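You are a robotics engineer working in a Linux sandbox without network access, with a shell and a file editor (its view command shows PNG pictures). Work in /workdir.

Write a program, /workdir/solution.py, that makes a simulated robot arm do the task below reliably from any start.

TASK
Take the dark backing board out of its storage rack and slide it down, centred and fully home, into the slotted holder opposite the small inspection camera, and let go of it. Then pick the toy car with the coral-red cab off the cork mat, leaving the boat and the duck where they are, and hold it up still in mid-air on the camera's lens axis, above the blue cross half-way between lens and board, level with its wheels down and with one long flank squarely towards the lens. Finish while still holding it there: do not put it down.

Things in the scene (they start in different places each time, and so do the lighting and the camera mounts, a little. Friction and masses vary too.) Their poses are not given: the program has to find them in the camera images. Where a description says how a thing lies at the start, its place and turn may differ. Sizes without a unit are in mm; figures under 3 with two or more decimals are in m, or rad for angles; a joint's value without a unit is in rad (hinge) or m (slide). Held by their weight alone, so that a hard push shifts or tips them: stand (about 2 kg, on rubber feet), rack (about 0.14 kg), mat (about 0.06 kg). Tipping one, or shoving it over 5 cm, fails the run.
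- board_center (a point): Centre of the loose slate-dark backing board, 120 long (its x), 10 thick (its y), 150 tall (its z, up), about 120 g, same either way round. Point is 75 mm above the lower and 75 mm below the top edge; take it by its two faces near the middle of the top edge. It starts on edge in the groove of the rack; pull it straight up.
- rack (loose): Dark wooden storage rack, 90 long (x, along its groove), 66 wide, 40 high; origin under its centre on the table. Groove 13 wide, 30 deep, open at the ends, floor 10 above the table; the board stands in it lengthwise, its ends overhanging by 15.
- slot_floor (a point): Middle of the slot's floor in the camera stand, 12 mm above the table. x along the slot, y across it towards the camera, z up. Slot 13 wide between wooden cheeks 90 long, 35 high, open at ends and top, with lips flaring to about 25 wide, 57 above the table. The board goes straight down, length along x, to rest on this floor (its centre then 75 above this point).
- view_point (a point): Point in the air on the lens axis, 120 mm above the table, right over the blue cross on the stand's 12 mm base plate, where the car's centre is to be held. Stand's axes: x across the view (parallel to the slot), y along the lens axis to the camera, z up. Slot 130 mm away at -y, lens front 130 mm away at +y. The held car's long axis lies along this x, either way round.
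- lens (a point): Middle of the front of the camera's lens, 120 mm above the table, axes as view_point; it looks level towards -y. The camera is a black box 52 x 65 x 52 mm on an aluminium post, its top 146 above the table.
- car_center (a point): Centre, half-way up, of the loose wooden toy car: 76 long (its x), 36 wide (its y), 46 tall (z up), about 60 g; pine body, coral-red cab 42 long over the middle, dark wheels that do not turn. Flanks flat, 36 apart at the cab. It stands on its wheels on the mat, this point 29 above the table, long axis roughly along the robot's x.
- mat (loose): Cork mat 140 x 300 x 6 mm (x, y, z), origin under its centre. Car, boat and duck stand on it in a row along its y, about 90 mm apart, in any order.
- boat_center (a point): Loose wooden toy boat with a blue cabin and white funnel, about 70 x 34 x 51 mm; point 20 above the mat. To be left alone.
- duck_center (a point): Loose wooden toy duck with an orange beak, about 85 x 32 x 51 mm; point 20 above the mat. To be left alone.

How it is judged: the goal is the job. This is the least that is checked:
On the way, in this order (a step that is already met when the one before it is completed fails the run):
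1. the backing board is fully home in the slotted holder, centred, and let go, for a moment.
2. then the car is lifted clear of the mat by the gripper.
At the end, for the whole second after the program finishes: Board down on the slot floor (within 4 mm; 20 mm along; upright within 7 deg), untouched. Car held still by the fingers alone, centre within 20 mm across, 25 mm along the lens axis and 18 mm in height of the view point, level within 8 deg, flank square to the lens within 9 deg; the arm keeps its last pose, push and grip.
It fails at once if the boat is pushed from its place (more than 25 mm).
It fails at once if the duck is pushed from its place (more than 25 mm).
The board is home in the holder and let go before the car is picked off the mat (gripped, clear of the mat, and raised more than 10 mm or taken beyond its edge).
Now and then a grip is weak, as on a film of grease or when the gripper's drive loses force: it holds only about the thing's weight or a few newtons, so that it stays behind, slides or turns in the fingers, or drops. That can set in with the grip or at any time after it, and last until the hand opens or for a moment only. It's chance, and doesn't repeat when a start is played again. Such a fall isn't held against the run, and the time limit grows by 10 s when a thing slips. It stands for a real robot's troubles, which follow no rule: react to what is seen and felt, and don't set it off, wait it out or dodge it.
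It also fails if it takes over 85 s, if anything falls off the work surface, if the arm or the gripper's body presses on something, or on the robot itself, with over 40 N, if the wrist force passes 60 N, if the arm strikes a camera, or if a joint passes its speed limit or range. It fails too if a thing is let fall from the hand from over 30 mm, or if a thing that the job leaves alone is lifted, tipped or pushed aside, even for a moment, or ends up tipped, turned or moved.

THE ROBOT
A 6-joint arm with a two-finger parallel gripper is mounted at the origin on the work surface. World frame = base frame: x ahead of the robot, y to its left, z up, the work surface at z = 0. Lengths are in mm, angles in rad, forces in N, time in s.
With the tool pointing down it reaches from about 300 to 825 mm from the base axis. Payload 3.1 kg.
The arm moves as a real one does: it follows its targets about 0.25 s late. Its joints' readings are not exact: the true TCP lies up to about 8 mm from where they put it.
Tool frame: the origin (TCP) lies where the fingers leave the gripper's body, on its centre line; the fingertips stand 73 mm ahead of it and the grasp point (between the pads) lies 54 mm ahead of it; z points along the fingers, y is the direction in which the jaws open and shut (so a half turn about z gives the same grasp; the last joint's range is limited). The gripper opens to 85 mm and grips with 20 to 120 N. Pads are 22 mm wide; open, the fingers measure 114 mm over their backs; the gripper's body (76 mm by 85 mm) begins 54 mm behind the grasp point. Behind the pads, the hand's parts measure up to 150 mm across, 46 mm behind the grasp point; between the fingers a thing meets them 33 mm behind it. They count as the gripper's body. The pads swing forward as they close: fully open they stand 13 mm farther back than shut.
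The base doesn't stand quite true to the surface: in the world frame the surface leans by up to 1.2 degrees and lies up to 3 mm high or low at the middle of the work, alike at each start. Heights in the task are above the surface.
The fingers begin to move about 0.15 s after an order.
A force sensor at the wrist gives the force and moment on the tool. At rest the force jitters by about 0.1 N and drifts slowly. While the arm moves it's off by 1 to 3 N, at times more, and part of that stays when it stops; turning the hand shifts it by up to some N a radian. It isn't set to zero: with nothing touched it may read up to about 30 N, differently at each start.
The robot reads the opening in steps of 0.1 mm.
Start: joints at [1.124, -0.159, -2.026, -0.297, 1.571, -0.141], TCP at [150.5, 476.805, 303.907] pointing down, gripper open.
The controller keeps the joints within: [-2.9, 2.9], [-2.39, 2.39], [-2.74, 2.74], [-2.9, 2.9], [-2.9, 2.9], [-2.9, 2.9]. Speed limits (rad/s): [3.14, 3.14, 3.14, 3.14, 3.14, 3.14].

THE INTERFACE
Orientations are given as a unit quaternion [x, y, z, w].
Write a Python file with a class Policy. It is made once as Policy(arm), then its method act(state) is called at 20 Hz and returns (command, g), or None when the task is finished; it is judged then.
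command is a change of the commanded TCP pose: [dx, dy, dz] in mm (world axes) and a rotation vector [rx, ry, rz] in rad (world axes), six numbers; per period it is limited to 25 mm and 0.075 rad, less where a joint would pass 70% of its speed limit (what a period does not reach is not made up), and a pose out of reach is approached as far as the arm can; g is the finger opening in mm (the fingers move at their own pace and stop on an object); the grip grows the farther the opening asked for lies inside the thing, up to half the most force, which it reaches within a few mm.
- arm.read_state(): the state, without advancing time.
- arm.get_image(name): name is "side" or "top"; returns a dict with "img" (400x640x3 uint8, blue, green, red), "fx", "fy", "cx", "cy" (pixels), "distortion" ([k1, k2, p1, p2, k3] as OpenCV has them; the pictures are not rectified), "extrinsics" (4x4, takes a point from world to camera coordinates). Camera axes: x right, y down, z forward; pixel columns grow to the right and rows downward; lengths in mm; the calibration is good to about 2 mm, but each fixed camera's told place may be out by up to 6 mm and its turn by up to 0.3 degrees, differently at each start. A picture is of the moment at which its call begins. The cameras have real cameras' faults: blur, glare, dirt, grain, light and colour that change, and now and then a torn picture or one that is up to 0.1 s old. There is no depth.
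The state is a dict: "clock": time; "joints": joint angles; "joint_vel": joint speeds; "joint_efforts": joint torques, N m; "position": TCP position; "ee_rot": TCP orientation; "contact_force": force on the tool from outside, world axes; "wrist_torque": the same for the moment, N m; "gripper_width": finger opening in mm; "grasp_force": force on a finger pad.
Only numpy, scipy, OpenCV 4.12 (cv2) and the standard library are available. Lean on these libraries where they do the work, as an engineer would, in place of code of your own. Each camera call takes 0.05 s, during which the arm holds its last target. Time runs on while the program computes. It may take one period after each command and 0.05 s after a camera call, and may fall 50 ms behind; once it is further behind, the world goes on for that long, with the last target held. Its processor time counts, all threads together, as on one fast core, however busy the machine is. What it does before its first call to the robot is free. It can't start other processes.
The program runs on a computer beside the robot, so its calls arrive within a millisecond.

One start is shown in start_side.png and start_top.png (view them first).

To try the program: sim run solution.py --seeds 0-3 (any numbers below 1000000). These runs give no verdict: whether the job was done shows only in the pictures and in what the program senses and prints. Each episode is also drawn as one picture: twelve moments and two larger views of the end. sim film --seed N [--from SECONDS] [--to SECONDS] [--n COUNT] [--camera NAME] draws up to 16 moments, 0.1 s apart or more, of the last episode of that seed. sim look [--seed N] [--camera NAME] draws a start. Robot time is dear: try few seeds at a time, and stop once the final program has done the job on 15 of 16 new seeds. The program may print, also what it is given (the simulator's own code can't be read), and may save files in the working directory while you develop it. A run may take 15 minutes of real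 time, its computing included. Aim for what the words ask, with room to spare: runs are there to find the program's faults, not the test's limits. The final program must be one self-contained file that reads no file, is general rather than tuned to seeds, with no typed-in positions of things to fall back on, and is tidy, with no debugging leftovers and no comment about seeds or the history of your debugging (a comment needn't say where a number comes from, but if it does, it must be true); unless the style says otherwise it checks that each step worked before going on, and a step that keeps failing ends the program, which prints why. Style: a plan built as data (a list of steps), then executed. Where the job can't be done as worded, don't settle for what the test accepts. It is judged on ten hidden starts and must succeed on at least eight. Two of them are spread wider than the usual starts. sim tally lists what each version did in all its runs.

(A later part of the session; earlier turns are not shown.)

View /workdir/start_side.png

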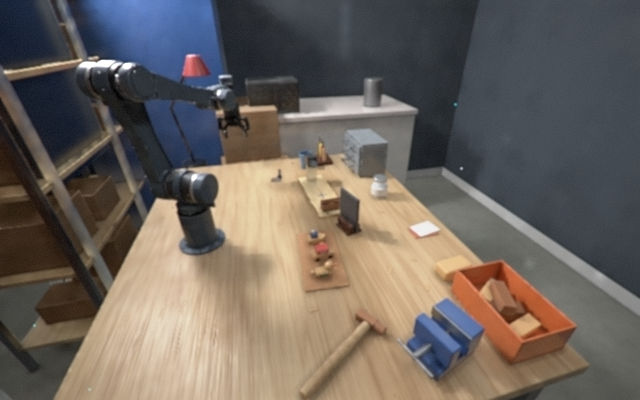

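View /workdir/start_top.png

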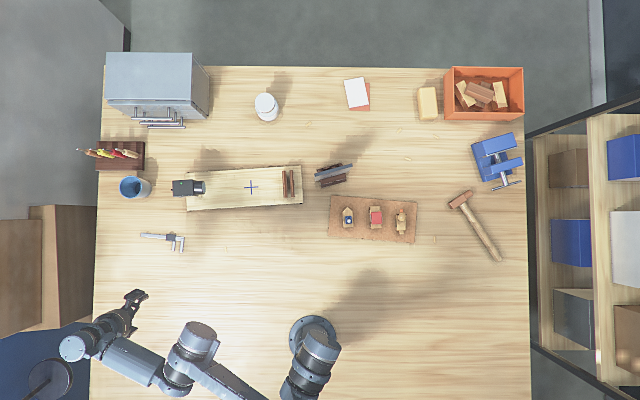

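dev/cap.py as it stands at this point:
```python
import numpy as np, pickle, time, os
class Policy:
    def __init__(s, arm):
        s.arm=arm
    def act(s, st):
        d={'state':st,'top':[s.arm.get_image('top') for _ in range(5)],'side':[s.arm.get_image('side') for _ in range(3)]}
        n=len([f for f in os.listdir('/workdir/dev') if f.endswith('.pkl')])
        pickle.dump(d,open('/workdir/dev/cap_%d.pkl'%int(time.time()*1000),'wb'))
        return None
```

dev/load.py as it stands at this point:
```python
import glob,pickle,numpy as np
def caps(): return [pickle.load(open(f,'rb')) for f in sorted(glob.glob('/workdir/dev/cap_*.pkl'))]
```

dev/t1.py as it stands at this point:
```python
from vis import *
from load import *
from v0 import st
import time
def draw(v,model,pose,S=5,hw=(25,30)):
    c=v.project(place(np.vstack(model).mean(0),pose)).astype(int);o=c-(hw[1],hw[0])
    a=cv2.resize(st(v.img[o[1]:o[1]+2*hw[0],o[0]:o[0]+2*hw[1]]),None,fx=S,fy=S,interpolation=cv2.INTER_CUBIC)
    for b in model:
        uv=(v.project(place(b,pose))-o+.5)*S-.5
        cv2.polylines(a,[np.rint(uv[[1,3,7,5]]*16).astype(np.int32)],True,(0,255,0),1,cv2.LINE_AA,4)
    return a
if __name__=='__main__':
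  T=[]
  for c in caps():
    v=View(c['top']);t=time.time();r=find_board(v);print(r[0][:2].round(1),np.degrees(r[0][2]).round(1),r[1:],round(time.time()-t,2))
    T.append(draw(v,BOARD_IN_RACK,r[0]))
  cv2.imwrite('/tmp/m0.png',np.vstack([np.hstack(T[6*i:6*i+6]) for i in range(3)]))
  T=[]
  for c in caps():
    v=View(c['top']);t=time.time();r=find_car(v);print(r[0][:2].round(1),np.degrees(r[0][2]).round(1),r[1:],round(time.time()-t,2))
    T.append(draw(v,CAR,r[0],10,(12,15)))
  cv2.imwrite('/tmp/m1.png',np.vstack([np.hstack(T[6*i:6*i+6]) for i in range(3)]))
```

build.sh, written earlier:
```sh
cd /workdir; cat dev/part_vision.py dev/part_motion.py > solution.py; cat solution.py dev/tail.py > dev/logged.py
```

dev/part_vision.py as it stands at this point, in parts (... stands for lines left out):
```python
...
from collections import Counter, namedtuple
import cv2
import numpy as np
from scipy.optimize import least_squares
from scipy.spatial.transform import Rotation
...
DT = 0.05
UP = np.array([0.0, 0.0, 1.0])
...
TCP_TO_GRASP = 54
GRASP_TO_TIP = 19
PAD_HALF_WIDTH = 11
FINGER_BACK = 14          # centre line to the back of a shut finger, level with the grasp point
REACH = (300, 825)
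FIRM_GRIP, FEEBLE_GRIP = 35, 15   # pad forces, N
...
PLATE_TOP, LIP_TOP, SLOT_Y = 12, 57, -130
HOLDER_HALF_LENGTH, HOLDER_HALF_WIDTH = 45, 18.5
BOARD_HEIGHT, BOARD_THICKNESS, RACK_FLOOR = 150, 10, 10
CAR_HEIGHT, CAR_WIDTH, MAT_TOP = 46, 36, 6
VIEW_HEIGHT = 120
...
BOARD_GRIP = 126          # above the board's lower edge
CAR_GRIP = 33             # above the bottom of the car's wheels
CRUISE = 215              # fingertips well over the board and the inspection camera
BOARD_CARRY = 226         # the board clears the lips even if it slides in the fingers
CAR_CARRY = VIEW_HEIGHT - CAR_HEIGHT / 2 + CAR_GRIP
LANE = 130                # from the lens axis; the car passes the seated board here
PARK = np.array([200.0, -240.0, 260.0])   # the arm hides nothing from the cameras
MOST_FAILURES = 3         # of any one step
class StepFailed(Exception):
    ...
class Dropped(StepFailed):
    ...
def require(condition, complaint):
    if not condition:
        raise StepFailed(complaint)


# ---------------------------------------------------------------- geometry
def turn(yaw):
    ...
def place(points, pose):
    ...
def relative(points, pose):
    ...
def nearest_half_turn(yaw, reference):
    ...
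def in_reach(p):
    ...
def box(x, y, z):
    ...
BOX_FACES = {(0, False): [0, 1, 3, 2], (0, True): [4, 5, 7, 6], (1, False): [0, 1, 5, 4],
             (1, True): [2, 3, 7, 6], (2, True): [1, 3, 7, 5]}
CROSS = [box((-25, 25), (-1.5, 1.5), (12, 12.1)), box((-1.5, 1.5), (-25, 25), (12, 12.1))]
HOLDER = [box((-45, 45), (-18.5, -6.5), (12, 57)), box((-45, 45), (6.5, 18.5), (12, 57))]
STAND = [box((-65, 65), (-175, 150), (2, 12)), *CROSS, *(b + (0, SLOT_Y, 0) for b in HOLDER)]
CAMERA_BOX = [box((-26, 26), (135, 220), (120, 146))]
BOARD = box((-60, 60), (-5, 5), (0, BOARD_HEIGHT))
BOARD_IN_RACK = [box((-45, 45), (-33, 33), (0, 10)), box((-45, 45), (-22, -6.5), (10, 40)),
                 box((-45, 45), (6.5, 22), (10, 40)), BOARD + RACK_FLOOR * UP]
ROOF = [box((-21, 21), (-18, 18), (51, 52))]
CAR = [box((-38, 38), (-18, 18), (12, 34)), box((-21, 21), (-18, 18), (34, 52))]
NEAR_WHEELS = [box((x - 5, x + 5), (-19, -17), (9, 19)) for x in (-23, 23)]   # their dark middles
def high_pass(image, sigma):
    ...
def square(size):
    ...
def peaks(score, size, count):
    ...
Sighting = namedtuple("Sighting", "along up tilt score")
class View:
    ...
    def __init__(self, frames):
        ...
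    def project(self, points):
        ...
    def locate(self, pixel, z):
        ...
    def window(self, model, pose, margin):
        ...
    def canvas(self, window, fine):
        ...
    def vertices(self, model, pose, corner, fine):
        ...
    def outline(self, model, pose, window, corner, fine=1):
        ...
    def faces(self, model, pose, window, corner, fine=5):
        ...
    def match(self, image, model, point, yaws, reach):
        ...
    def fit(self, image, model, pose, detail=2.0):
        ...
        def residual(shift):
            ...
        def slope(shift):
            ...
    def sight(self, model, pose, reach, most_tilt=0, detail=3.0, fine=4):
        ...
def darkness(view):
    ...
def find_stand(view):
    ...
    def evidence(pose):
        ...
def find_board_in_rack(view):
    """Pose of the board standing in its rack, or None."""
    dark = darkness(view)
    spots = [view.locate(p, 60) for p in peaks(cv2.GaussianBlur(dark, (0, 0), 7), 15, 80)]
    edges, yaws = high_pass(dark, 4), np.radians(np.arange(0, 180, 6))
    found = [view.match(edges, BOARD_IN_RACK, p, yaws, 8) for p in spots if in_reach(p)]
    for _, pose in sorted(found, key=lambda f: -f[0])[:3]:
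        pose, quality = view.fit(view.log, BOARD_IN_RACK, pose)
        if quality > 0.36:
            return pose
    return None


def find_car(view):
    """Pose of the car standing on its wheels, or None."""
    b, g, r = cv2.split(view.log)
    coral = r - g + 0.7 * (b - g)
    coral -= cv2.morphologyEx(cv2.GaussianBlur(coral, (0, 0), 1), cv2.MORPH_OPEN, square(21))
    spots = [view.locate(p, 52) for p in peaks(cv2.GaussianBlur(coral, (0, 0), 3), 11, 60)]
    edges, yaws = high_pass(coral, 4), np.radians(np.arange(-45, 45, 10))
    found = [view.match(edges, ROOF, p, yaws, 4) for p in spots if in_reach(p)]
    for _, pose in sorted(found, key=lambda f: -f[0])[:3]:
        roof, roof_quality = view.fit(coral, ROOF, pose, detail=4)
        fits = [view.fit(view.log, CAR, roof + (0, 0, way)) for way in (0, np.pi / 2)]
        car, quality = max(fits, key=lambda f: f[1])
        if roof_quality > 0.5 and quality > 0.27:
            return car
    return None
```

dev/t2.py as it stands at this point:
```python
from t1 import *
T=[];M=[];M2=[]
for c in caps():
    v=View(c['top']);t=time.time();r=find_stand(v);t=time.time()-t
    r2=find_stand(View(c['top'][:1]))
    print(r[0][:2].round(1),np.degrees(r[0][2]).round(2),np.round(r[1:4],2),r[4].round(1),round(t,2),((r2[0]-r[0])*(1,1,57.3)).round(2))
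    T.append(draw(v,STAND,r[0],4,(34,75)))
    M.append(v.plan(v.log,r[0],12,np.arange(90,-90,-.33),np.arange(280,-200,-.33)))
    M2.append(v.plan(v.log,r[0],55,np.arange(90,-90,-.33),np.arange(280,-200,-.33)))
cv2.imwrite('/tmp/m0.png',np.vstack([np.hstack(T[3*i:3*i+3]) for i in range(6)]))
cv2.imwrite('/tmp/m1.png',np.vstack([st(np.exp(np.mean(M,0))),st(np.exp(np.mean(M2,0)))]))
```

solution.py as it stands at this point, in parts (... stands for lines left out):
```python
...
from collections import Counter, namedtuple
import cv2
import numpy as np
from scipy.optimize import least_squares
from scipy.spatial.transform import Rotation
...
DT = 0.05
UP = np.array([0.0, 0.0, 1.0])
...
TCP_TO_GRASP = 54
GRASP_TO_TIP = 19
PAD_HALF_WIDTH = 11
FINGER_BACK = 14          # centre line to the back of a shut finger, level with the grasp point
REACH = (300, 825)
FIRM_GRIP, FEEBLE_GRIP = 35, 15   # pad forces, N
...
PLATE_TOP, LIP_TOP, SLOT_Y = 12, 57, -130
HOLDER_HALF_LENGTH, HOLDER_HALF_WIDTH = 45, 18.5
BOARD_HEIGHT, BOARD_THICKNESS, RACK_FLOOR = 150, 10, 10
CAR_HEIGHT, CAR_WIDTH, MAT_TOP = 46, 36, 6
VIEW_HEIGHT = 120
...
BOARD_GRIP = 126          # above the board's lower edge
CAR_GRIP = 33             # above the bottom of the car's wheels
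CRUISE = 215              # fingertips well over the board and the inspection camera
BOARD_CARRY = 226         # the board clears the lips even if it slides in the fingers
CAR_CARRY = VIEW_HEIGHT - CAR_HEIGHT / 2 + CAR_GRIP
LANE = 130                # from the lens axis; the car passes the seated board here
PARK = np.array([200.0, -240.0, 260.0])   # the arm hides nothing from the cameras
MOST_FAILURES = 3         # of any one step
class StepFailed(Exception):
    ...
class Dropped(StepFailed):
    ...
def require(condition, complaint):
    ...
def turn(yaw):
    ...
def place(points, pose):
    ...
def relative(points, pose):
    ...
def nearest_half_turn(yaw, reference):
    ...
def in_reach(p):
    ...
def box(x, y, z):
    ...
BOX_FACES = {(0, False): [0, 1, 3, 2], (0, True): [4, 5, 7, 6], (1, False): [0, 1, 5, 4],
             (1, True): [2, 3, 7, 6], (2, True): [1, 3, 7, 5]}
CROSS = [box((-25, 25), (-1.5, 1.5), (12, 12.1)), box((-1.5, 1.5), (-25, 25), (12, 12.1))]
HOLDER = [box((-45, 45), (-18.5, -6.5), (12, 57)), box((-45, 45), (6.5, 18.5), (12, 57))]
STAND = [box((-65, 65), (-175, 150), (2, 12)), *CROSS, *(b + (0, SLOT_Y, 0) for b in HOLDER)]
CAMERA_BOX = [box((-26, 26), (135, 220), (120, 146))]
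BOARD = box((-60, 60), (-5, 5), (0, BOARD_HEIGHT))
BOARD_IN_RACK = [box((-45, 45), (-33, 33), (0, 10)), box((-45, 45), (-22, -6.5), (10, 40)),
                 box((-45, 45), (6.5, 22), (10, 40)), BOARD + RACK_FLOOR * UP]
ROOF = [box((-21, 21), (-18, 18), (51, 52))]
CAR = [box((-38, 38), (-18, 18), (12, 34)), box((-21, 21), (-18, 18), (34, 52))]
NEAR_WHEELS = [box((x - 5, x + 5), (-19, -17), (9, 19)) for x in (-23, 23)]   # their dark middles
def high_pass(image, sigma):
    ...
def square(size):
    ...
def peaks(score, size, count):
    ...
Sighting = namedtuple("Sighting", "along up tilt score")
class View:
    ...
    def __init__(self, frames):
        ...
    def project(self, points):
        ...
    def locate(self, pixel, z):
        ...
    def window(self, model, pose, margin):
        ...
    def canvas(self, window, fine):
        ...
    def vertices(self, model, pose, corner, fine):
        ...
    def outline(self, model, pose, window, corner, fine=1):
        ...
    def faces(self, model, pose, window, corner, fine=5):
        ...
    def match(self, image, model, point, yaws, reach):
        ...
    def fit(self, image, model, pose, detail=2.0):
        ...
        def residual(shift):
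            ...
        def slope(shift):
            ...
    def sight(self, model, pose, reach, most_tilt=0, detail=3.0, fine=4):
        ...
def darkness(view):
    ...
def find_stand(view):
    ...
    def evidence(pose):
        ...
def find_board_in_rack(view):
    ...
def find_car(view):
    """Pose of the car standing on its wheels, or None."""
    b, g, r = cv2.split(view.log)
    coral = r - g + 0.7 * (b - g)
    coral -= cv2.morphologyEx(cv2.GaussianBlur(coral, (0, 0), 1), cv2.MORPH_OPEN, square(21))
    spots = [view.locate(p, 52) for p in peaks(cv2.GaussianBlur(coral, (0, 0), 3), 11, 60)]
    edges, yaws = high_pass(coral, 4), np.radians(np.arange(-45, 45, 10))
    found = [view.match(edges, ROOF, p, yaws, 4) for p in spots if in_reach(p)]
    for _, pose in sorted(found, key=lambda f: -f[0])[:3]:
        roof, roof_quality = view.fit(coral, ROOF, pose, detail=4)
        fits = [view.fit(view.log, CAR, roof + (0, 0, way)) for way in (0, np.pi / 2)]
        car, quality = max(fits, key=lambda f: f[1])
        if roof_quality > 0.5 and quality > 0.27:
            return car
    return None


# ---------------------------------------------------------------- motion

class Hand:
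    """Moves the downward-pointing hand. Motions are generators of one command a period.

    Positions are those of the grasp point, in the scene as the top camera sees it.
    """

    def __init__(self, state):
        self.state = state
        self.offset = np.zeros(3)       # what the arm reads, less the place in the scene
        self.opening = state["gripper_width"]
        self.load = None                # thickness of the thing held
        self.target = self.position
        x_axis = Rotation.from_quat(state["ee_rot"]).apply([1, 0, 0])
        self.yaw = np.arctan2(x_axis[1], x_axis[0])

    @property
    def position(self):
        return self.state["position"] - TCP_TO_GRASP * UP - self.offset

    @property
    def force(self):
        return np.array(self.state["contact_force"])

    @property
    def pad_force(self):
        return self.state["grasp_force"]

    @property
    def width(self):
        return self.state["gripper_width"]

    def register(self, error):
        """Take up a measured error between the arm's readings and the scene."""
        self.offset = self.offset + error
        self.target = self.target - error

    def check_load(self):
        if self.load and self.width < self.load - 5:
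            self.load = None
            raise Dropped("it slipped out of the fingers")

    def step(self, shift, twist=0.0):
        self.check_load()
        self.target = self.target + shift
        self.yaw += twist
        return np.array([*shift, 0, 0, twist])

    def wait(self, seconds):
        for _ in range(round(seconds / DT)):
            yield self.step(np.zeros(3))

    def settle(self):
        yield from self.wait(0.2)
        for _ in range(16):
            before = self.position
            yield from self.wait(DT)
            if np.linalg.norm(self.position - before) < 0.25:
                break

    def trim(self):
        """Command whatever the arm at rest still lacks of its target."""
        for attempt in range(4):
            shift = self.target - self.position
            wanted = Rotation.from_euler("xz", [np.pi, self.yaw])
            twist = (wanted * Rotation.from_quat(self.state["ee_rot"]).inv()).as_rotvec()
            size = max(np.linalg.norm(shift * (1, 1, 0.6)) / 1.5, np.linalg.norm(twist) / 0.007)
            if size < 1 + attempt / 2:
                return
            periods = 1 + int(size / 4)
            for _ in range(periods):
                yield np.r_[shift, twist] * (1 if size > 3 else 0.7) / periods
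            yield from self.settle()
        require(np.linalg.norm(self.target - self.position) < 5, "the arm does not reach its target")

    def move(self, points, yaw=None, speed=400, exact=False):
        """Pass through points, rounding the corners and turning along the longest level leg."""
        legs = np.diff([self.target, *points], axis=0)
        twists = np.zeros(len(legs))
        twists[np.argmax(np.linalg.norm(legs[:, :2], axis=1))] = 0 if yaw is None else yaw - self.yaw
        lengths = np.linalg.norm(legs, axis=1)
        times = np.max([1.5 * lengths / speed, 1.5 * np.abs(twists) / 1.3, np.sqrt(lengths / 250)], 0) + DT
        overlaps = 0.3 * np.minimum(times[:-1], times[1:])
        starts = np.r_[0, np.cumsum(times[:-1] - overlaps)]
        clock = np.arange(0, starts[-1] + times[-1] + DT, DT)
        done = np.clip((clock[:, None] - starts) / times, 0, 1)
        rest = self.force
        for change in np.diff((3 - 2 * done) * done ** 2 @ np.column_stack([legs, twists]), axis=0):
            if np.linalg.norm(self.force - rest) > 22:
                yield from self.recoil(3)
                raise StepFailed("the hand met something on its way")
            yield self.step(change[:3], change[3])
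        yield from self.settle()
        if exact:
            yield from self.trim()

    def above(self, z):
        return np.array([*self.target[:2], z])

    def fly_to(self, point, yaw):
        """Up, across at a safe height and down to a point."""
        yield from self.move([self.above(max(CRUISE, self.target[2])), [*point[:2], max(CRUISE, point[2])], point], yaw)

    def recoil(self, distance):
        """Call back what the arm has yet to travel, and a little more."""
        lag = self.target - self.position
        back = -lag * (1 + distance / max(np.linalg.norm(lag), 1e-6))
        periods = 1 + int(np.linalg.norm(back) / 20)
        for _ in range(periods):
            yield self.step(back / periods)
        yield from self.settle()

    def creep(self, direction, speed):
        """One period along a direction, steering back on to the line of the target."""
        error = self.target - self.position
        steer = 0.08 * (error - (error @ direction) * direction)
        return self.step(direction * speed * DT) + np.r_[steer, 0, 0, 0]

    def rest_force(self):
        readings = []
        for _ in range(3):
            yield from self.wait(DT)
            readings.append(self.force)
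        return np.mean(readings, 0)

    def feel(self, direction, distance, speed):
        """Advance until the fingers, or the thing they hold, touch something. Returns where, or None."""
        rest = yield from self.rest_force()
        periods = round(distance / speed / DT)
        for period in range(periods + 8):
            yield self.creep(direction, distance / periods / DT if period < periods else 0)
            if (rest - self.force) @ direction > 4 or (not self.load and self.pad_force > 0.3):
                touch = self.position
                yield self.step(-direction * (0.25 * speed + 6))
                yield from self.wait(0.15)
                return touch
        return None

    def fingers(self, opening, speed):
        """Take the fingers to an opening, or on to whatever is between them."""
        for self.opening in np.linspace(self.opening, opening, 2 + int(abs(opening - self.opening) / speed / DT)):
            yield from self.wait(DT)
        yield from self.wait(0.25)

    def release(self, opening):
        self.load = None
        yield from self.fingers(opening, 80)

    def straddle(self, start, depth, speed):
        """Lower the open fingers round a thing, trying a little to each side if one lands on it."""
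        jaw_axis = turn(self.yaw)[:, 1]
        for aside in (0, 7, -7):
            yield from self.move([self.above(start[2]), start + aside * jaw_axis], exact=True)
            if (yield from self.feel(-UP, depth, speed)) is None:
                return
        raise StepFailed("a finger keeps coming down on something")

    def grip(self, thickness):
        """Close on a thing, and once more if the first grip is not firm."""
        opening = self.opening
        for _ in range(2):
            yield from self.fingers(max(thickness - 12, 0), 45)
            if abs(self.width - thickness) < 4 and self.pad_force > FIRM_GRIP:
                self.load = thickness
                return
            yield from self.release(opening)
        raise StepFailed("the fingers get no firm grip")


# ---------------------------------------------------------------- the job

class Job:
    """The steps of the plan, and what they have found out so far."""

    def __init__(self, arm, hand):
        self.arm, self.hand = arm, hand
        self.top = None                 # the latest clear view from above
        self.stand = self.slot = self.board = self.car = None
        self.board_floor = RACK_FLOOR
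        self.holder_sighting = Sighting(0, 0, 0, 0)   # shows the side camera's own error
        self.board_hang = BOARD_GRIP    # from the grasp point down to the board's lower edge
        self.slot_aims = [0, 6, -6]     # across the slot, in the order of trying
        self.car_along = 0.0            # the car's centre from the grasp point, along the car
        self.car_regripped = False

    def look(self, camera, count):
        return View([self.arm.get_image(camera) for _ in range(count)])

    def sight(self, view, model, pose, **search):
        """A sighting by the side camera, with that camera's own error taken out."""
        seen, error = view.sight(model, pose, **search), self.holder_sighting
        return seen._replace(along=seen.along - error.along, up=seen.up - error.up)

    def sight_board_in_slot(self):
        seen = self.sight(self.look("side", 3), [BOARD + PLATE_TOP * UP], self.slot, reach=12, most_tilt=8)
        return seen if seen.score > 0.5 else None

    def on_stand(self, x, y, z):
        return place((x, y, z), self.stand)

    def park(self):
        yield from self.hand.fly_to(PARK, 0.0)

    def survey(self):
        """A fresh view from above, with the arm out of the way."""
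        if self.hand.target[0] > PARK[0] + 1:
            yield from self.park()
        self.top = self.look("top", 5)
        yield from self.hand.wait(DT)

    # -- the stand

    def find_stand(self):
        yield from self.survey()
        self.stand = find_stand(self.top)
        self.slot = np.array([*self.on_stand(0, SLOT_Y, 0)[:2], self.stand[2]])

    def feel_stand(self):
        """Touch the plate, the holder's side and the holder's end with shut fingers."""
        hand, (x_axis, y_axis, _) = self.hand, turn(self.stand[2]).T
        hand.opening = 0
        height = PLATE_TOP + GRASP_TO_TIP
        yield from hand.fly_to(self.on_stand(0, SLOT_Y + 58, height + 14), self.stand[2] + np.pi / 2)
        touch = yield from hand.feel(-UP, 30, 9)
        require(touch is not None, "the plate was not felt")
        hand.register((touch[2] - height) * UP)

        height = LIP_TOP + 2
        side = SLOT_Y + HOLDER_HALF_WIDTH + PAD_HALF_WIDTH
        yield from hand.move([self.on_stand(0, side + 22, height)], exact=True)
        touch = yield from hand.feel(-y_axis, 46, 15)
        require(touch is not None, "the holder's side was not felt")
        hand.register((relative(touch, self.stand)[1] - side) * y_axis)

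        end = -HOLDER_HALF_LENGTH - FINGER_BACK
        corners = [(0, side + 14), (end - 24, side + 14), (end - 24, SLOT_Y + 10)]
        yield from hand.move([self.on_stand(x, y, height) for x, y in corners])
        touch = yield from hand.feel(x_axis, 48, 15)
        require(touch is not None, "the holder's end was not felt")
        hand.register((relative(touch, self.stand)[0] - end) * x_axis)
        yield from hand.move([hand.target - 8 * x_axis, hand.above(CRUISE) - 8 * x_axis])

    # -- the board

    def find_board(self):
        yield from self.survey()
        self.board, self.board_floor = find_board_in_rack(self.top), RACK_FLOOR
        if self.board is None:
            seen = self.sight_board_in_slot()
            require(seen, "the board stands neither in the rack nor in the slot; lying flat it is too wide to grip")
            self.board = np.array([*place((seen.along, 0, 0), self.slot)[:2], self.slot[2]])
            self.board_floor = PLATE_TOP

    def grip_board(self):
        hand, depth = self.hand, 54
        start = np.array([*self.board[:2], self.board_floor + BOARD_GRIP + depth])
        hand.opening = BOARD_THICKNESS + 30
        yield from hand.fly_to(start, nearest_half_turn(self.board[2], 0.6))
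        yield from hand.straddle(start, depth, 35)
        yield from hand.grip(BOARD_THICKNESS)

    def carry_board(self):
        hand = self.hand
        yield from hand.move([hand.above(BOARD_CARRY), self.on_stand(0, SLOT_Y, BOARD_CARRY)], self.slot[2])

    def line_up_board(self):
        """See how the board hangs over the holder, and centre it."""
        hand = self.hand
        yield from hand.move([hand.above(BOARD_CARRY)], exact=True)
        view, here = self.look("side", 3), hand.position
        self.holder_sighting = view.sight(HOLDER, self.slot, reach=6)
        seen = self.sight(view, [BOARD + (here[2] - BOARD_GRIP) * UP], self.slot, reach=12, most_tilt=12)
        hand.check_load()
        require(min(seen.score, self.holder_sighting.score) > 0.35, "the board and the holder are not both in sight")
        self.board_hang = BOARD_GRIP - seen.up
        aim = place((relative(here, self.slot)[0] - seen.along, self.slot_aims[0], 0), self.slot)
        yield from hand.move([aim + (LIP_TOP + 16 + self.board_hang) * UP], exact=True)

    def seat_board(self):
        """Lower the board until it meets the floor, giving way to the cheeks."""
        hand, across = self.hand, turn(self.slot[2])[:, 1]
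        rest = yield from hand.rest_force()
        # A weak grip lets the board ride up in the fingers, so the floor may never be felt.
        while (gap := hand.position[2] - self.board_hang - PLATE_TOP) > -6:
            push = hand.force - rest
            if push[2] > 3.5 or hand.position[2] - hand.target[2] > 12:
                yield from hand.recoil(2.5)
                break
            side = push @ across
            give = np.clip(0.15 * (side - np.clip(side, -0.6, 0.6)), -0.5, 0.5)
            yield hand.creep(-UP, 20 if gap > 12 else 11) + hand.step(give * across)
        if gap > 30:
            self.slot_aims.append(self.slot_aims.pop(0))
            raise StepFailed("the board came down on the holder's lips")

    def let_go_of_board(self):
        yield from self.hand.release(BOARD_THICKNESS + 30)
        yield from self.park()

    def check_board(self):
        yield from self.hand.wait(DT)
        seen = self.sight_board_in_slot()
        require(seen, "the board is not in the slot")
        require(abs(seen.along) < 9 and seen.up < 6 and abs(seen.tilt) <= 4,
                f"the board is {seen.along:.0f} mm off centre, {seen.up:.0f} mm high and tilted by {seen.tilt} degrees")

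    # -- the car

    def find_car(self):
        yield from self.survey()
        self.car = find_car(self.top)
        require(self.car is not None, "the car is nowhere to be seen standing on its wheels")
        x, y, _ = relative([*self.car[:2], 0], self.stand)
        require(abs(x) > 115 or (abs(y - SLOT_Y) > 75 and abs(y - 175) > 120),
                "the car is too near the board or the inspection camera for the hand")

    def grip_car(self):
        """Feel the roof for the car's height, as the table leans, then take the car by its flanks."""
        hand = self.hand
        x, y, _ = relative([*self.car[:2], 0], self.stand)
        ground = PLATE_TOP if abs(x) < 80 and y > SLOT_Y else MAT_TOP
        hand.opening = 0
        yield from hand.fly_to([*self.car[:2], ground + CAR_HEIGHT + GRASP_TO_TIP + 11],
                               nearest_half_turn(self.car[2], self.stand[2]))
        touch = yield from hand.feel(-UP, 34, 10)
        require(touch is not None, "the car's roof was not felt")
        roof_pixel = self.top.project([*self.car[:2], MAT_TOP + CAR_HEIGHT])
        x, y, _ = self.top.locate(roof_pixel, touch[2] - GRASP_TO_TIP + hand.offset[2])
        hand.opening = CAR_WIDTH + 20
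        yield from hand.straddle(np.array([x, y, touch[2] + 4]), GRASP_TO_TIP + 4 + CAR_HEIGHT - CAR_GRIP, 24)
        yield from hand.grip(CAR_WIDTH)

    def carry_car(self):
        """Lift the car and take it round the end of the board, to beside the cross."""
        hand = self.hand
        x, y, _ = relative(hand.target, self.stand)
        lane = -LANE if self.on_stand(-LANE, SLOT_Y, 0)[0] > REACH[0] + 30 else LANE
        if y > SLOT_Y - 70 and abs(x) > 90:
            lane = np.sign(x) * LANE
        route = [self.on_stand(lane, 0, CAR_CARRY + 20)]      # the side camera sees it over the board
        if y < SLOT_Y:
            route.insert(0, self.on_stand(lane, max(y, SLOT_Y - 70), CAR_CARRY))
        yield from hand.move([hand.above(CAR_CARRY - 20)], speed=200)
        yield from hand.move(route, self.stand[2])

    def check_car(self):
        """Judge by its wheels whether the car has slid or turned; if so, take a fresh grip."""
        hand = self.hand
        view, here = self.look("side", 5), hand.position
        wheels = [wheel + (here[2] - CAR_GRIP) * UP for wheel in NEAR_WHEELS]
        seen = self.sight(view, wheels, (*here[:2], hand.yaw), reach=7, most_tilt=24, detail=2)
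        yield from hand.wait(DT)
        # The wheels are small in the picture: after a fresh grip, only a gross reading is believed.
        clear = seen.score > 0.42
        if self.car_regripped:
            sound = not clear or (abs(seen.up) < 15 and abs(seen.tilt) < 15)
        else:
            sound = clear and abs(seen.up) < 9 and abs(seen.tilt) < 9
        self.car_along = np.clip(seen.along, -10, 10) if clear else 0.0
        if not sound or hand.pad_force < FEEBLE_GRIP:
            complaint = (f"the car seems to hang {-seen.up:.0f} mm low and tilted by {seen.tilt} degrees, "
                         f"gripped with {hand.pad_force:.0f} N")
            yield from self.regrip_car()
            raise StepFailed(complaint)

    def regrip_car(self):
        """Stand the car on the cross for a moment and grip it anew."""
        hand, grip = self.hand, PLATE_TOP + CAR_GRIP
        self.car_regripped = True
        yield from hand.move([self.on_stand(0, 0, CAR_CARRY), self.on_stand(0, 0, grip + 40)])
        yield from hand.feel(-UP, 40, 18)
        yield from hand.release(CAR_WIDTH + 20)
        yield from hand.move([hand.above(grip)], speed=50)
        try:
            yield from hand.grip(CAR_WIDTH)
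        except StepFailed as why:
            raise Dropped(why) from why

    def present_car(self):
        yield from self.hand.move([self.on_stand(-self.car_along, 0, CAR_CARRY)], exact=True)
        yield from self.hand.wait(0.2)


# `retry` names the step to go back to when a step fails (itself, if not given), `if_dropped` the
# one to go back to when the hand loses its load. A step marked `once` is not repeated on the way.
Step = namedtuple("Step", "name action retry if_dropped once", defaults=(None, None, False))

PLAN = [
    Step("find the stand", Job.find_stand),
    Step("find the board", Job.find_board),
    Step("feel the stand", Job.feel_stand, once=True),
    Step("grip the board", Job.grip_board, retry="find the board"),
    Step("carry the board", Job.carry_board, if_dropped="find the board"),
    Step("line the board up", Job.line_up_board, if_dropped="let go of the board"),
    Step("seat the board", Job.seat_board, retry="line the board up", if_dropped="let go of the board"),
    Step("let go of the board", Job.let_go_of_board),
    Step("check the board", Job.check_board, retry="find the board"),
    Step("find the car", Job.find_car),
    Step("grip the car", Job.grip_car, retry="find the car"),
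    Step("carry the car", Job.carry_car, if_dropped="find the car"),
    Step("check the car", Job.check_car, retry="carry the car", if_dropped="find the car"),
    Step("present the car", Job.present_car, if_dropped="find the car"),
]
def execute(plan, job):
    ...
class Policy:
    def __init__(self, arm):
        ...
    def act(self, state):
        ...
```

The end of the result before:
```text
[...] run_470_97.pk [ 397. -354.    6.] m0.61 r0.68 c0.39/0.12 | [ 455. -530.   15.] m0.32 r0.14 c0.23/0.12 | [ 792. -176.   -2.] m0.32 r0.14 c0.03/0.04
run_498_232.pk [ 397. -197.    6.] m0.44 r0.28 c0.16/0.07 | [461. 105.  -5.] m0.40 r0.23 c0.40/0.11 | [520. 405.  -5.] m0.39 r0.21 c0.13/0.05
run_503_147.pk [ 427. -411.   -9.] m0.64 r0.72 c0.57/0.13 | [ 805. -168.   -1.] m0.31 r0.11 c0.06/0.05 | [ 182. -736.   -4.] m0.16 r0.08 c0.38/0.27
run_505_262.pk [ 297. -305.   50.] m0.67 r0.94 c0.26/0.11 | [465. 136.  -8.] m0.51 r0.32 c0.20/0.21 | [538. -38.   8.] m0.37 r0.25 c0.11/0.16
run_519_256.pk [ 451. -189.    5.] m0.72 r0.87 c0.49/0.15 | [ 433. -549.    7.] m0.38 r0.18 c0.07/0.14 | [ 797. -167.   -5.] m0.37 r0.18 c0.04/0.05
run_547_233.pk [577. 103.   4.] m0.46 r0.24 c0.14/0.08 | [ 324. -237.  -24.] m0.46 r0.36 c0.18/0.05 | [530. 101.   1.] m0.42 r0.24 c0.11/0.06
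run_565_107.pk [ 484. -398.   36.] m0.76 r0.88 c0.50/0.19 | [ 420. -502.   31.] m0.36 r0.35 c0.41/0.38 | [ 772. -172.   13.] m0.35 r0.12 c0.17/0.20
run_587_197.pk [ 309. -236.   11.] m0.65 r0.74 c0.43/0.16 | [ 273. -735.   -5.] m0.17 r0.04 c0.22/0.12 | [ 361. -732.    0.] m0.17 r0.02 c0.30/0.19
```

```bash
cd /workdir/dev; python3 - <<'E'
s=open('part_vision.py').read()
s=s.replace("np.radians(np.arange(-45, 45, 10))\n    found = [view.match(edges, ROOF","np.radians(np.arange(-90, 90, 12))\n    found = [view.match(edges, ROOF")
a=s.index("        roof, roof_quality =")
s=s[:a]+'''        roof, quality = view.fit(coral, ROOF, pose, detail=4)
        if quality > 0.48:
            # The roof is nearly square: the body tells which way the car lies.
            fits = [view.fit(view.log, CAR, roof + (0, 0, way)) for way in (0, np.pi / 2)]
            return max(fits, key=lambda f: f[1])[0]
    return None
'''
open('part_vision.py','w').write(s)
s=open('part_motion.py').read()
s=s.replace("""        yield from hand.move([hand.above(CAR_CARRY - 20)], speed=200)
        yield from hand.move(route, self.stand[2])""","""        yield from hand.move([hand.above(CAR_CARRY - 10)], speed=200)
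        yield from hand.move(route, self.stand[2], speed=280)       # any faster, a dropped car tumbles""")
s=s.replace("any faster, a dropped car tumbles","unhurried, so a dropped car may land upright")
s=s.replace("hand.move([hand.above(BOARD_CARRY)], exact=True)","hand.move([hand.above(BOARD_CARRY), self.on_stand(0, SLOT_Y, BOARD_CARRY)], exact=True)")
s=s.replace("hand.recoil(2.5)","hand.recoil(4)")
s=s.replace("""degrees")

    # -- the car""","""degrees")
        print(f"The board is home, {abs(seen.along):.0f} mm off centre.")

    # -- the car""")
s=s.replace("""            raise StepFailed(complaint)
""","""            raise StepFailed(complaint)
        print(f"The car hangs within {abs(seen.up):.0f} mm and {abs(seen.tilt)} degrees of how it was gripped." if clear
              else "The car's wheels cannot be made out; relying on the fresh grip.")
""")
open('part_motion.py','w').write(s)
E
sh build.sh; cd ..; sim run dev/cap.py --seeds 100-139 | tail -1; cd dev; cat > t9.py <<'E'
import sys;sys.path.insert(0,'/workdir')
from solution import *
import solution
from load import *
from t1 import draw
from multiprocessing import Pool
Q=[]
_f=View.fit
def fit(s,i,m,p,**k):
    r=_f(s,i,m,p,**k);Q.append(round(float(r[1]),2));return r
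View.fit=fit
def one(c):
    v=View(c['top']);v.img=np.exp(v.log);o=[];T=[]
    for f,m,S,hw in ((find_stand,STAND,1.5,(40,72)),(find_board_in_rack,BOARD_IN_RACK,2.4,(25,25)),(find_car,CAR,4,(15,15))):
        Q.clear()
        try:r=f(v)
        except StepFailed as e: r=None;print(e)
        o+=[None if r is None else (r*(1,1,57.3)).round().astype(int),list(Q)]
        T.append(draw(v,m,r if r is not None else (500,0,0),S,hw))
    return o,np.hstack(T)
R=Pool(4).map(one,caps()[18:])
for o,_ in R: print(*o)
T=[r[1] for r in R]
cv2.imwrite('/tmp/m0.png',np.vstack([np.hstack(T[i:i+4]) for i in range(0,40,4)]))
E
OMP_NUM_THREADS=1 python3 t9.py
```

View /tmp/m0.png

```text
40 run
[486 191  -6] [0.93, 0.4] [624 -97  92] [0.62] [ 476 -363    4] [0.87, 0.42, 0.16]
[471 293  10] [0.94, 0.39] [ 619 -131   65] [0.39] [ 415 -126   16] [0.85, 0.38, 0.11]
[491 195 -13] [0.91, 0.35] [ 572 -110  107] [0.52] [ 392 -237  -11] [0.87, 0.43, 0.18]
[491 227   3] [0.95, 0.36] [537 -30  78] [0.63] [ 399 -148   15] [0.9, 0.45, 0.19]
[537 144 -11] [0.93, 0.3] [687 -26  87] [0.55] [ 454 -280    8] [0.8, 0.44, 0.16]
[491 113  13] [0.9, 0.33] [ 543 -189   92] [0.7] [ 433 -394   25] [0.85, 0.47, 0.16]
[507 302   0] [0.97, 0.47] [ 681 -114   79] [0.6] [ 394 -198   15] [0.94, 0.35, 0.09]
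[530 154   7] [0.94, 0.49] [ 647 -206  130] [0.63] [ 422 -395   10] [0.77, 0.43, 0.13]
[456 179  -4] [0.94, 0.42] [ 543 -246   80] [0.59] [ 365 -319    6] [0.9, 0.41, 0.1]
[507 177   5] [0.95, 0.4] [ 624 -283   89] [0.62] [ 396 -384  -14] [0.78, 0.36, 0.16]
[524 161   5] [0.94, 0.37] [ 572 -141  101] [0.49] [ 400 -219   -1] [0.81, 0.4, 0.15]
[421 116   4] [0.91, 0.27] [ 600 -171  121] [0.51] [ 362 -246  -13] [0.88, 0.35, 0.07]
[435 264 -14] [0.9, 0.49] [ 599 -168   81] [0.65] [ 430 -270    8] [0.85, 0.52, 0.12]
[456 174   6] [0.95, 0.44] [ 667 -251   99] [0.64] [ 373 -275   -2] [0.56, 0.21, 0.62]
[521  74   3] [0.91, 0.52] [ 671 -174   82] [0.48] [ 461 -295   26] [0.9, 0.43, 0.18]
[444 116   9] [0.93, 0.4] [ 683 -143   86] [0.45] [ 355 -379   -4] [0.73, 0.39, 0.06]
[534 135  13] [0.97, 0.4] [ 675 -217   66] [0.73] [ 533 -313  -13] [0.92, 0.52, 0.15]
[602 137  -4] [0.94, 0.37] [ 632 -265   90] [0.58] [ 469 -179   -7] [0.85, 0.5, 0.21]
[569 188  -8] [0.92, 0.49] [ 612 -207   98] [0.69] [ 487 -188  -13] [0.94, 0.61, 0.16]
[589 147 -10] [0.94, 0.4] [ 638 -243   90] [0.56] [ 464 -318    5] [0.78, 0.47, 0.23]
[445 243   9] [0.92, 0.27] [ 534 -251   49] [0.47] [ 378 -315   27] [0.76, 0.43, 0.13]
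[428  60   2] [0.92, 0.4] [ 607 -155   98] [0.56] [ 384 -467  -37] [0.8, 0.62, 0.18]
[590 170  -8] [0.98, 0.44] [ 649 -194   73] [0.72] [ 522 -283  -17] [0.89, 0.64, 0.22]
[562 137  -9] [0.93, 0.5] [ 659 -150   76] [0.43] [ 507 -411    7] [0.72, 0.36, 0.11]
[494  92   7] [0.9, 0.34] [716 -99  99] [0.58] [ 411 -276   -7] [0.82, 0.41, 0.1]
[531  71  -9] [0.95, 0.41] [ 648 -247  107] [0.7] [ 429 -466   -6] [0.86, 0.52, 0.16]
[434 310  14] [0.86, 0.57] [ 558 -199  121] [0.47] [ 367 -260  -10] [0.88, 0.43, 0.09]
[468 208  12] [0.95, 0.54] [ 616 -229  105] [0.58] [ 456 -324   18] [0.89, 0.37, 0.1]
[558 262  11] [0.91, 0.41] [ 680 -212   71] [0.61] [ 487 -165   10] [0.92, 0.45, 0.19]
[576 229  -3] [0.88, 0.57] [ 693 -133   81] [0.68] [ 502 -120    1] [0.88, 0.67, 0.2]
[485 194  -6] [0.9, 0.43] [ 628 -163  100] [0.58] [ 425 -191    7] [0.86, 0.55, 0.13]
[489 220 -10] [0.89, 0.33] [583 -91  79] [0.65] [ 444 -153  -20] [0.88, 0.52, 0.11]
[465 112   2] [0.93, 0.38] [ 699 -118  121] [0.59] [ 367 -411    2] [0.81, 0.56, 0.18]
[566 139   8] [0.92, 0.23] [ 601 -147   89] [0.53] [ 420 -317  -14] [0.7, 0.37, 0.1]
[477 124 -12] [0.92, 0.37] [641 -64 106] [0.61] [ 402 -194    1] [0.56, 0.17, 0.53]
[540 166  14] [0.94, 0.45] [ 617 -216   97] [0.57] [ 456 -346   23] [0.9, 0.54, 0.1]
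[565 187  -4] [0.94, 0.52] [671 -86 103] [0.62] [ 495 -306   -7] [0.91, 0.48, 0.08]
[455  81 -10] [0.91, 0.43] [ 545 -247   93] [0.58] [ 398 -269  -18] [0.88, 0.6, 0.18]
[573 195  13] [0.92, 0.49] [ 648 -184   54] [0.63] [ 505 -279  -14] [0.86, 0.57, 0.21]
[457 227 -12] [0.95, 0.39] [ 674 -124  101] [0.57] [ 407 -341   10] [0.91, 0.38, 0.12]
```

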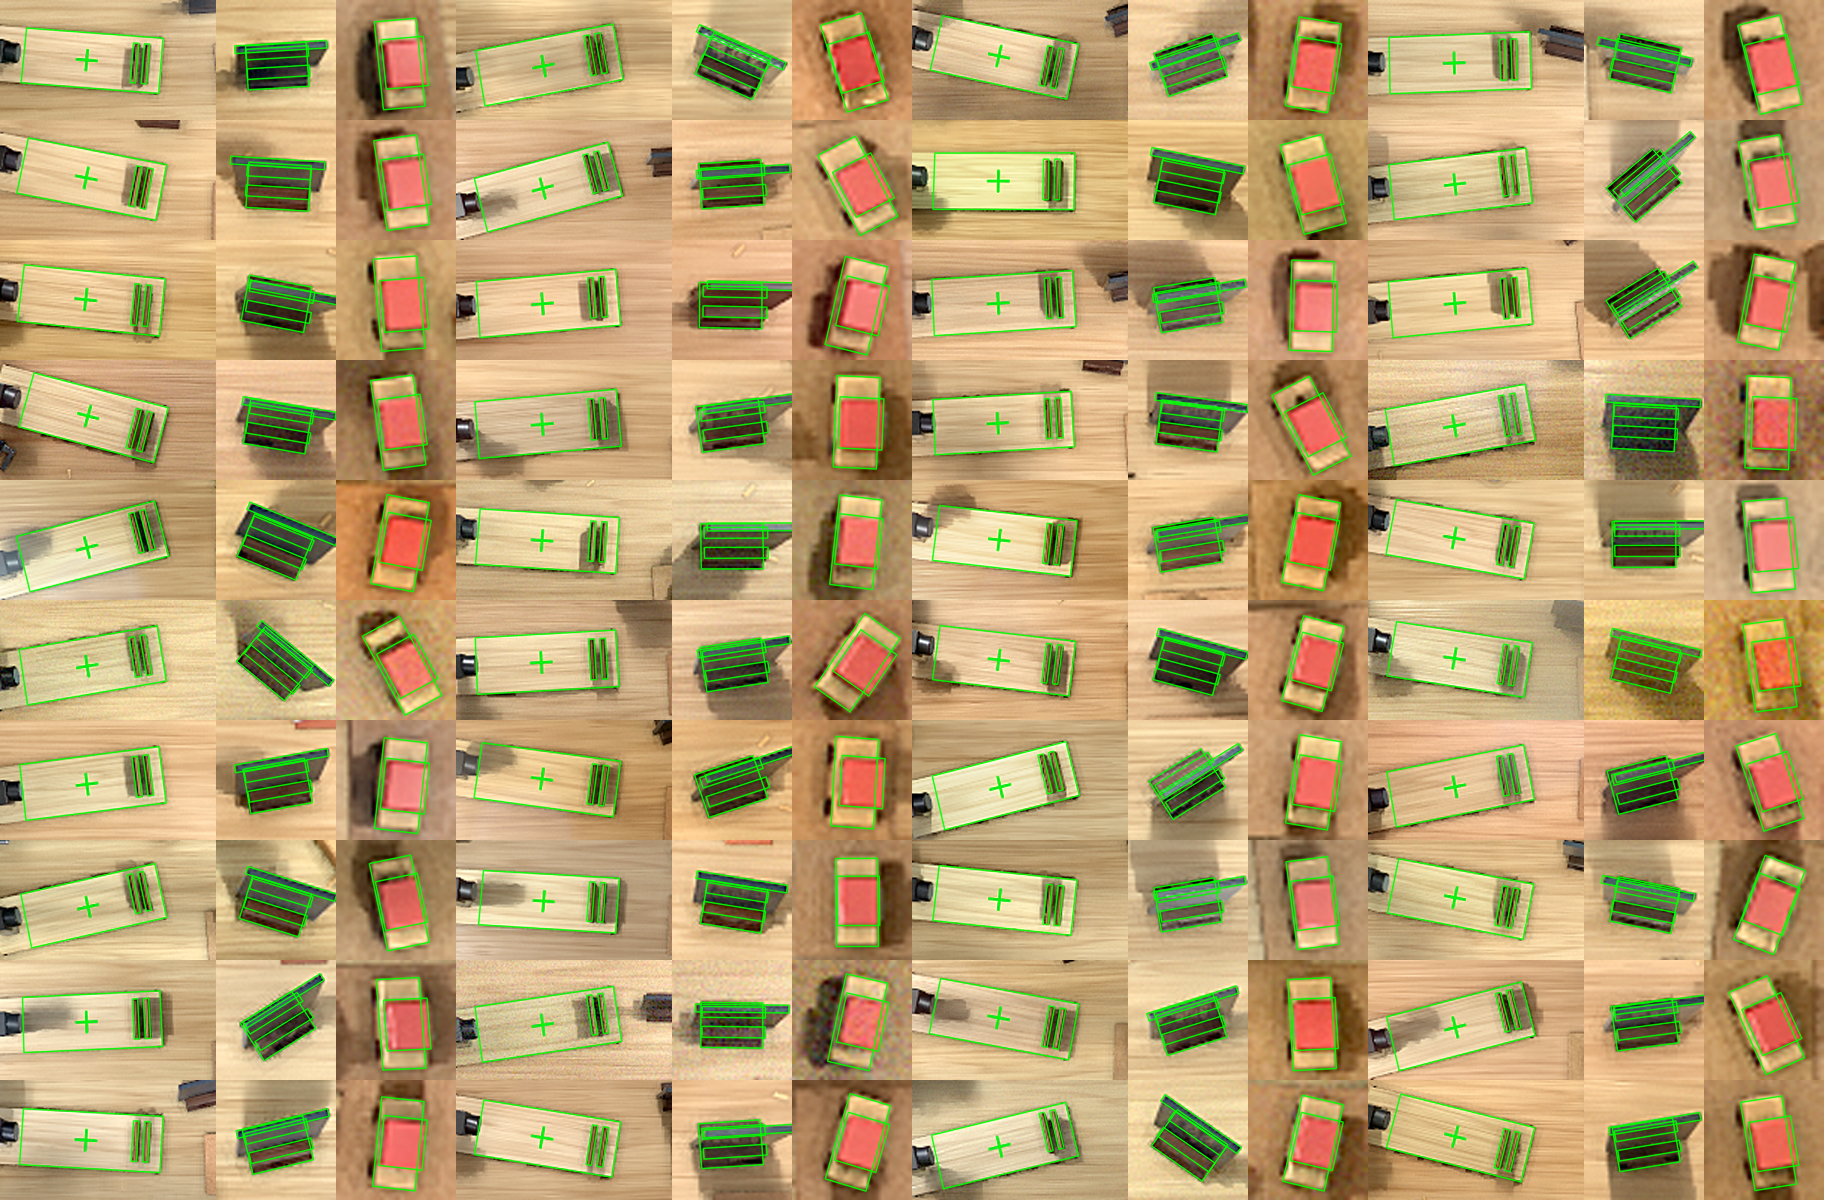

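```bash
cd /workdir/dev; cat > t10.py <<'E'
import sys,pickle,glob;sys.path.insert(0,'/workdir')
from solution import *
from load import *
from multiprocessing import Pool
def one(fr):
    view=View(fr);dark = darkness(view)
    spots = [view.locate(p, 60) for p in peaks(cv2.GaussianBlur(dark, (0, 0), 7), 15, 80)]
    edges, yaws = high_pass(dark, 4), np.radians(np.arange(0, 180, 6))
    found = [view.match(edges, BOARD_IN_RACK, p, yaws, 8) for p in spots if in_reach(p)]
    return [(s,view.fit(view.log, BOARD_IN_RACK, p)[1]) for s,p in sorted(found, key=lambda f: -f[0])[:2]]
np.set_printoptions(precision=2,suppress=True,linewidth=200)
R=np.array(Pool(4).map(one,[c['top'] for c in caps()]))
print('true',R[:,0][np.argsort(R[:,0].sum(1))[:6]]);print('false',R[:,1][np.argsort(-R[:,1].sum(1))[:4]])
F=[p['frames'] for n in glob.glob('run_*.pk')+glob.glob('old/*.pk') for L in [pickle.load(open(n,'rb'))] if any(t[0]=='seat_board' for t in L['ticks']) for p in L['pics'] if p['camera']=='top' and 'car' in p['tag']]
R=np.array(Pool(4).map(one,F)).reshape(-1,2);print(len(F),'empty',R[np.argsort(-R.sum(1))[:8]])
E
OMP_NUM_THREADS=1 python3 t10.py
```

```text
true [[0.55 0.39]
 [0.55 0.49]
 [0.57 0.47]
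 [0.53 0.51]
 [0.57 0.48]
 [0.63 0.43]]
false [[0.37 0.39]
 [0.31 0.41]
 [0.33 0.29]
 [0.33 0.25]]
23 empty [[0.45 0.54]
 [0.47 0.41]
 [0.44 0.43]
 [0.37 0.49]
 [0.37 0.45]
 [0.43 0.39]
 [0.37 0.44]
 [0.45 0.35]]
```

```bash
cd /workdir/dev; python3 - <<'E'
s=open('part_vision.py').read()
a=s.index("    for _, pose in sorted(found, key=lambda f: -f[0])[:3]:\n        pose, quality = view.fit(view.log, BOARD_IN_RACK");b=s.index("def find_car")
s=s[:a]+'''    score, pose = max(found, key=lambda f: f[0], default=(0, None))
    return view.fit(view.log, BOARD_IN_RACK, pose)[0] if score > 0.43 else None


'''+s[b:]
a=s.index("        roof, quality =")
s=s[:a]+'''        # The roof is nearly square: the body tells which way the car lies.
        roofs = [view.fit(coral, ROOF, pose + (0, 0, way), detail=4) for way in (0, np.pi / 2)]
        if max(quality for _, quality in roofs) > 0.52:
            return max((view.fit(view.log, CAR, roof) for roof, _ in roofs), key=lambda f: f[1])[0]
    return None
'''
open('part_vision.py','w').write(s)
s=open('part_motion.py').read()
a=s.index("        if self.board is None:");b=s.index("    def grip_board")
s=s[:a]+'''        require(self.board is not None, "the board is not standing in its rack; lying flat it is too wide to grip")

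'''+s[b:]
a=s.index("    def sight_board_in_slot");b=s.index("    def on_stand")
s=s[:a]+s[b:]
s=s.replace('''        seen = self.sight_board_in_slot()
        require(seen, "the board is not in the slot")
''','''        seen = self.sight(self.look("side", 3), [BOARD + PLATE_TOP * UP], self.slot, reach=12, most_tilt=8)
        if seen.score < 0.5:
            raise Dropped("the board is not in the slot")
        self.board, self.board_floor = np.array([*place((seen.along, 0, 0), self.slot)[:2], self.slot[2]]), PLATE_TOP
''')
s=s.replace('Step("check the board", Job.check_board, retry="find the board")','Step("check the board", Job.check_board, retry="grip the board", if_dropped="find the board")')
open('part_motion.py','w').write(s)
E
sh build.sh; cat > t11.py <<'E'
import sys;sys.path.insert(0,'/workdir')
from solution import *
from load import *
from multiprocessing import Pool
def one(c):
    t=View(c['top']);S=find_stand(t);slot=np.r_[place((0,-130,0),S)[:2],S[2]]
    return View(c['side']).sight([BOARD+12*UP],slot,12,8).score, find_board_in_rack(t) is not None, find_car(t)
R=Pool(4).map(one,caps());print(np.sort([r[0] for r in R])[-8:].round(2),all(r[1] for r in R),np.round([(np.degrees(r[2][2])+90)%180-90 for r in R]))
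E
OMP_NUM_THREADS=1 python3 t11.py
mk(){ (cat logged.py; echo "FAULTS=$2"; cat inject.py) > inj_$1.py; }
mk a "[('seat_board',0,0,lambda j: j.hand.register(turn(j.slot[2])[:,0]*14)),('let_go_of_board',0,0,lambda j: j.hand.register(-turn(j.slot[2])[:,0]*14))]"
mk b "[('present_car',1.3,.4,50)]"
mk c "[('carry_car',1.3,.1,36.6)]"
mk d "[('carry_car',0,.8,45)]"
cd ..; for x in a:121 b:113 c:111 d:125; do sim run dev/inj_${x%:*}.py --seeds ${x#*:}-${x#*:} | grep -v "printed\|^1 run"; done
```

```text
[0.32 0.32 0.33 0.34 0.34 0.34 0.35 0.37] True [-23.   9.  21.   7.  10.  10. -14.  12.   2.   6.  36.  10. -10.  17.
 -17.   4.   6. -20.   4.  16. -11.  15.   8.  25.  15.  10.   6. -14.
  -1. -13.   8.  -2.  26.  -4. -13.  -7. -13.   5.  27. -37. -17.   7.
  -7.  -6. -10.  18.  10.   1.   7. -20.   2. -14.   1.  23.  -7. -18.
 -14.  10.]
seed 121: ran (51.93 s, 2.42 s of it while the program computed)
  peaks (forces smoothed over 0.04 s; joint_speed as a share of its limit): {'wrist_N': 12.62, 'joint_speed': 0.42}
        sight line_up_board along 2.7 up 1.5 tilt -2 score 0.61 (holder 0.71)
        seat_board [ -16.8 -127.7  139. ] hang 124.5 w 9.3 gf 59
        sight check_board along -1.2 up -3.1 tilt 0 score 0.75 (holder 0.71)
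    The board is home, 1 mm off centre.
        sight check_car along 4.6 up 0.5 tilt -2 score 0.58 (holder 0.71)
    The car hangs within 0 mm and 2 degrees of how it was gripped.
        present_car [-4.600e+00  1.000e-01  1.301e+02] hang 124.5 w 35.2 gf 60
    Done: the board is home and the car is held at the view point.
    find_stand 0.3, find_board 1.0, feel_stand 16.9, grip_board 22.4, carry_board 25.4, line_up_board 26.9, seat_board 30.9, let_go_of_board 33.9, check_board 33.9, find_car 34.4, grip_car 43.9, carry_car 48.6, check_car 49.0, present_car 50.6
    run_427_59 off [ 5.   9.8 -3.6] peaks [('feel_stand', 13), ('seat_board', 10), ('let_go_of_board', 7), ('carry_car', 6)]
seed 121 drawn, picture: /workdir/pics/film_85_121.png
seed 113: ran (50.08 s, 1.88 s of it while the program computed)
  peaks (forces smoothed over 0.04 s; joint_speed as a share of its limit): {'wrist_N': 11.46, 'joint_speed': 0.42}
        sight line_up_board along 4.5 up -0.2 tilt -2 score 0.67 (holder 0.75)
        seat_board [  -4.2 -129.9  139.5] hang 126.2 w 9.3 gf 60
        sight check_board along 0.4 up -4.4 tilt 0 score 0.78 (holder 0.75)
    The board is home, 0 mm off centre.
        sight check_car along 5.8 up -5.3 tilt 0 score 0.62 (holder 0.75)
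    The car hangs within 5 mm and 0 degrees of how it was gripped.
        present_car [-6.000e+00  1.000e-01  1.299e+02] hang 126.2 w 40.8 gf 0
    Done: the board is home and the car is held at the view point.
    find_stand 0.3, find_board 1.1, feel_stand 16.4, grip_board 21.9, carry_board 24.6, line_up_board 26.2, seat_board 30.1, let_go_of_board 33.5, check_board 33.5, find_car 34.0, grip_car 43.0, carry_car 46.8, check_car 47.2, present_car 48.8
    run_520_74 off [-6.9  2.1 -2.7] peaks [('feel_stand', 12), ('seat_board', 11), ('let_go_of_board', 13), ('carry_car', 7)]
seed 113 drawn, picture: /workdir/pics/film_86_113.png
seed 111: ran (60.78 s, 2.33 s of it while the program computed)
  peaks (forces smoothed over 0.04 s; joint_speed as a share of its limit): {'wrist_N': 11.56, 'joint_speed': 0.43}
        sight line_up_board along 0.8 up -1.4 tilt 0 score 0.55 (holder 0.73)
        seat_board [  -0.2 -128.8  138.9] hang 127.4 w 9.3 gf 60
        sight check_board along -0.2 up -3.5 tilt 0 score 0.76 (holder 0.73)
    The board is home, 0 mm off centre.
        sight check_car along 5.0 up -18.5 tilt 2 score 0.62 (holder 0.73)
    54.8 s, check the car: the car seems to hang 18 mm low and tilted by 2 degrees, gripped with 62 N
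        sight check_car along 2.5 up -2.6 tilt 0 score 0.55 (holder 0.73)
    The car hangs within 3 mm and 0 degrees of how it was gripped.
        present_car [ -2.4  -0.5 130.2] hang 127.4 w 35.3 gf 60
    Done: the board is home and the car is held at the view point.
    find_stand 0.3, find_board 0.9, feel_stand 16.0, grip_board 22.1, carry_board 25.5, line_up_board 27.0, seat_board 31.0, let_go_of_board 34.1, check_board 34.2, find_car 34.7, grip_car 43.5, carry_car 47.8, check_car 54.8, carry_car 57.5, check_car 57.8, present_car 59.5
    run_421_116 off [-2.  11.1 -2.7] peaks [('feel_stand', 14), ('seat_board', 9), ('let_go_of_board', 10), ('check_car', 8)]
seed 111 drawn, picture: /workdir/pics/film_87_111.png
seed 125: ran (66.97 s, 3.07 s of it while the program computed)
  peaks (forces smoothed over 0.04 s; joint_speed as a share of its limit): {'wrist_N': 15.0, 'joint_speed': 0.43}
        sight line_up_board along 3.6 up -0.7 tilt -2 score 0.72 (holder 0.80)
        seat_board [  -3.3 -127.2  141.2] hang 126.7 w 9.3 gf 60
        sight check_board along 0.0 up -4.3 tilt 0 score 0.80 (holder 0.80)
    The board is home, 0 mm off centre.
    46.7 s, carry the car: it slipped out of the fingers
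        sight check_car along 6.7 up -3.6 tilt 2 score 0.59 (holder 0.80)
    The car hangs within 4 mm and 2 degrees of how it was gripped.
        present_car [ -6.9   0.2 130. ] hang 126.7 w 35.1 gf 65
    Done: the board is home and the car is held at the view point.
    find_stand 0.3, find_board 1.1, feel_stand 17.7, grip_board 23.4, carry_board 26.8, line_up_board 28.3, seat_board 32.2, let_go_of_board 35.5, check_board 35.5, find_car 36.0, grip_car 45.6, carry_car 46.7, find_car 49.5, grip_car 59.0, carry_car 63.7, check_car 64.1, present_car 65.7
    run_531_71 off [ 3.2  4.5 -2.8] peaks [('feel_stand', 16), ('seat_board', 10), ('let_go_of_board', 11)]
seed 125 drawn, picture: /workdir/pics/film_88_125.png
```

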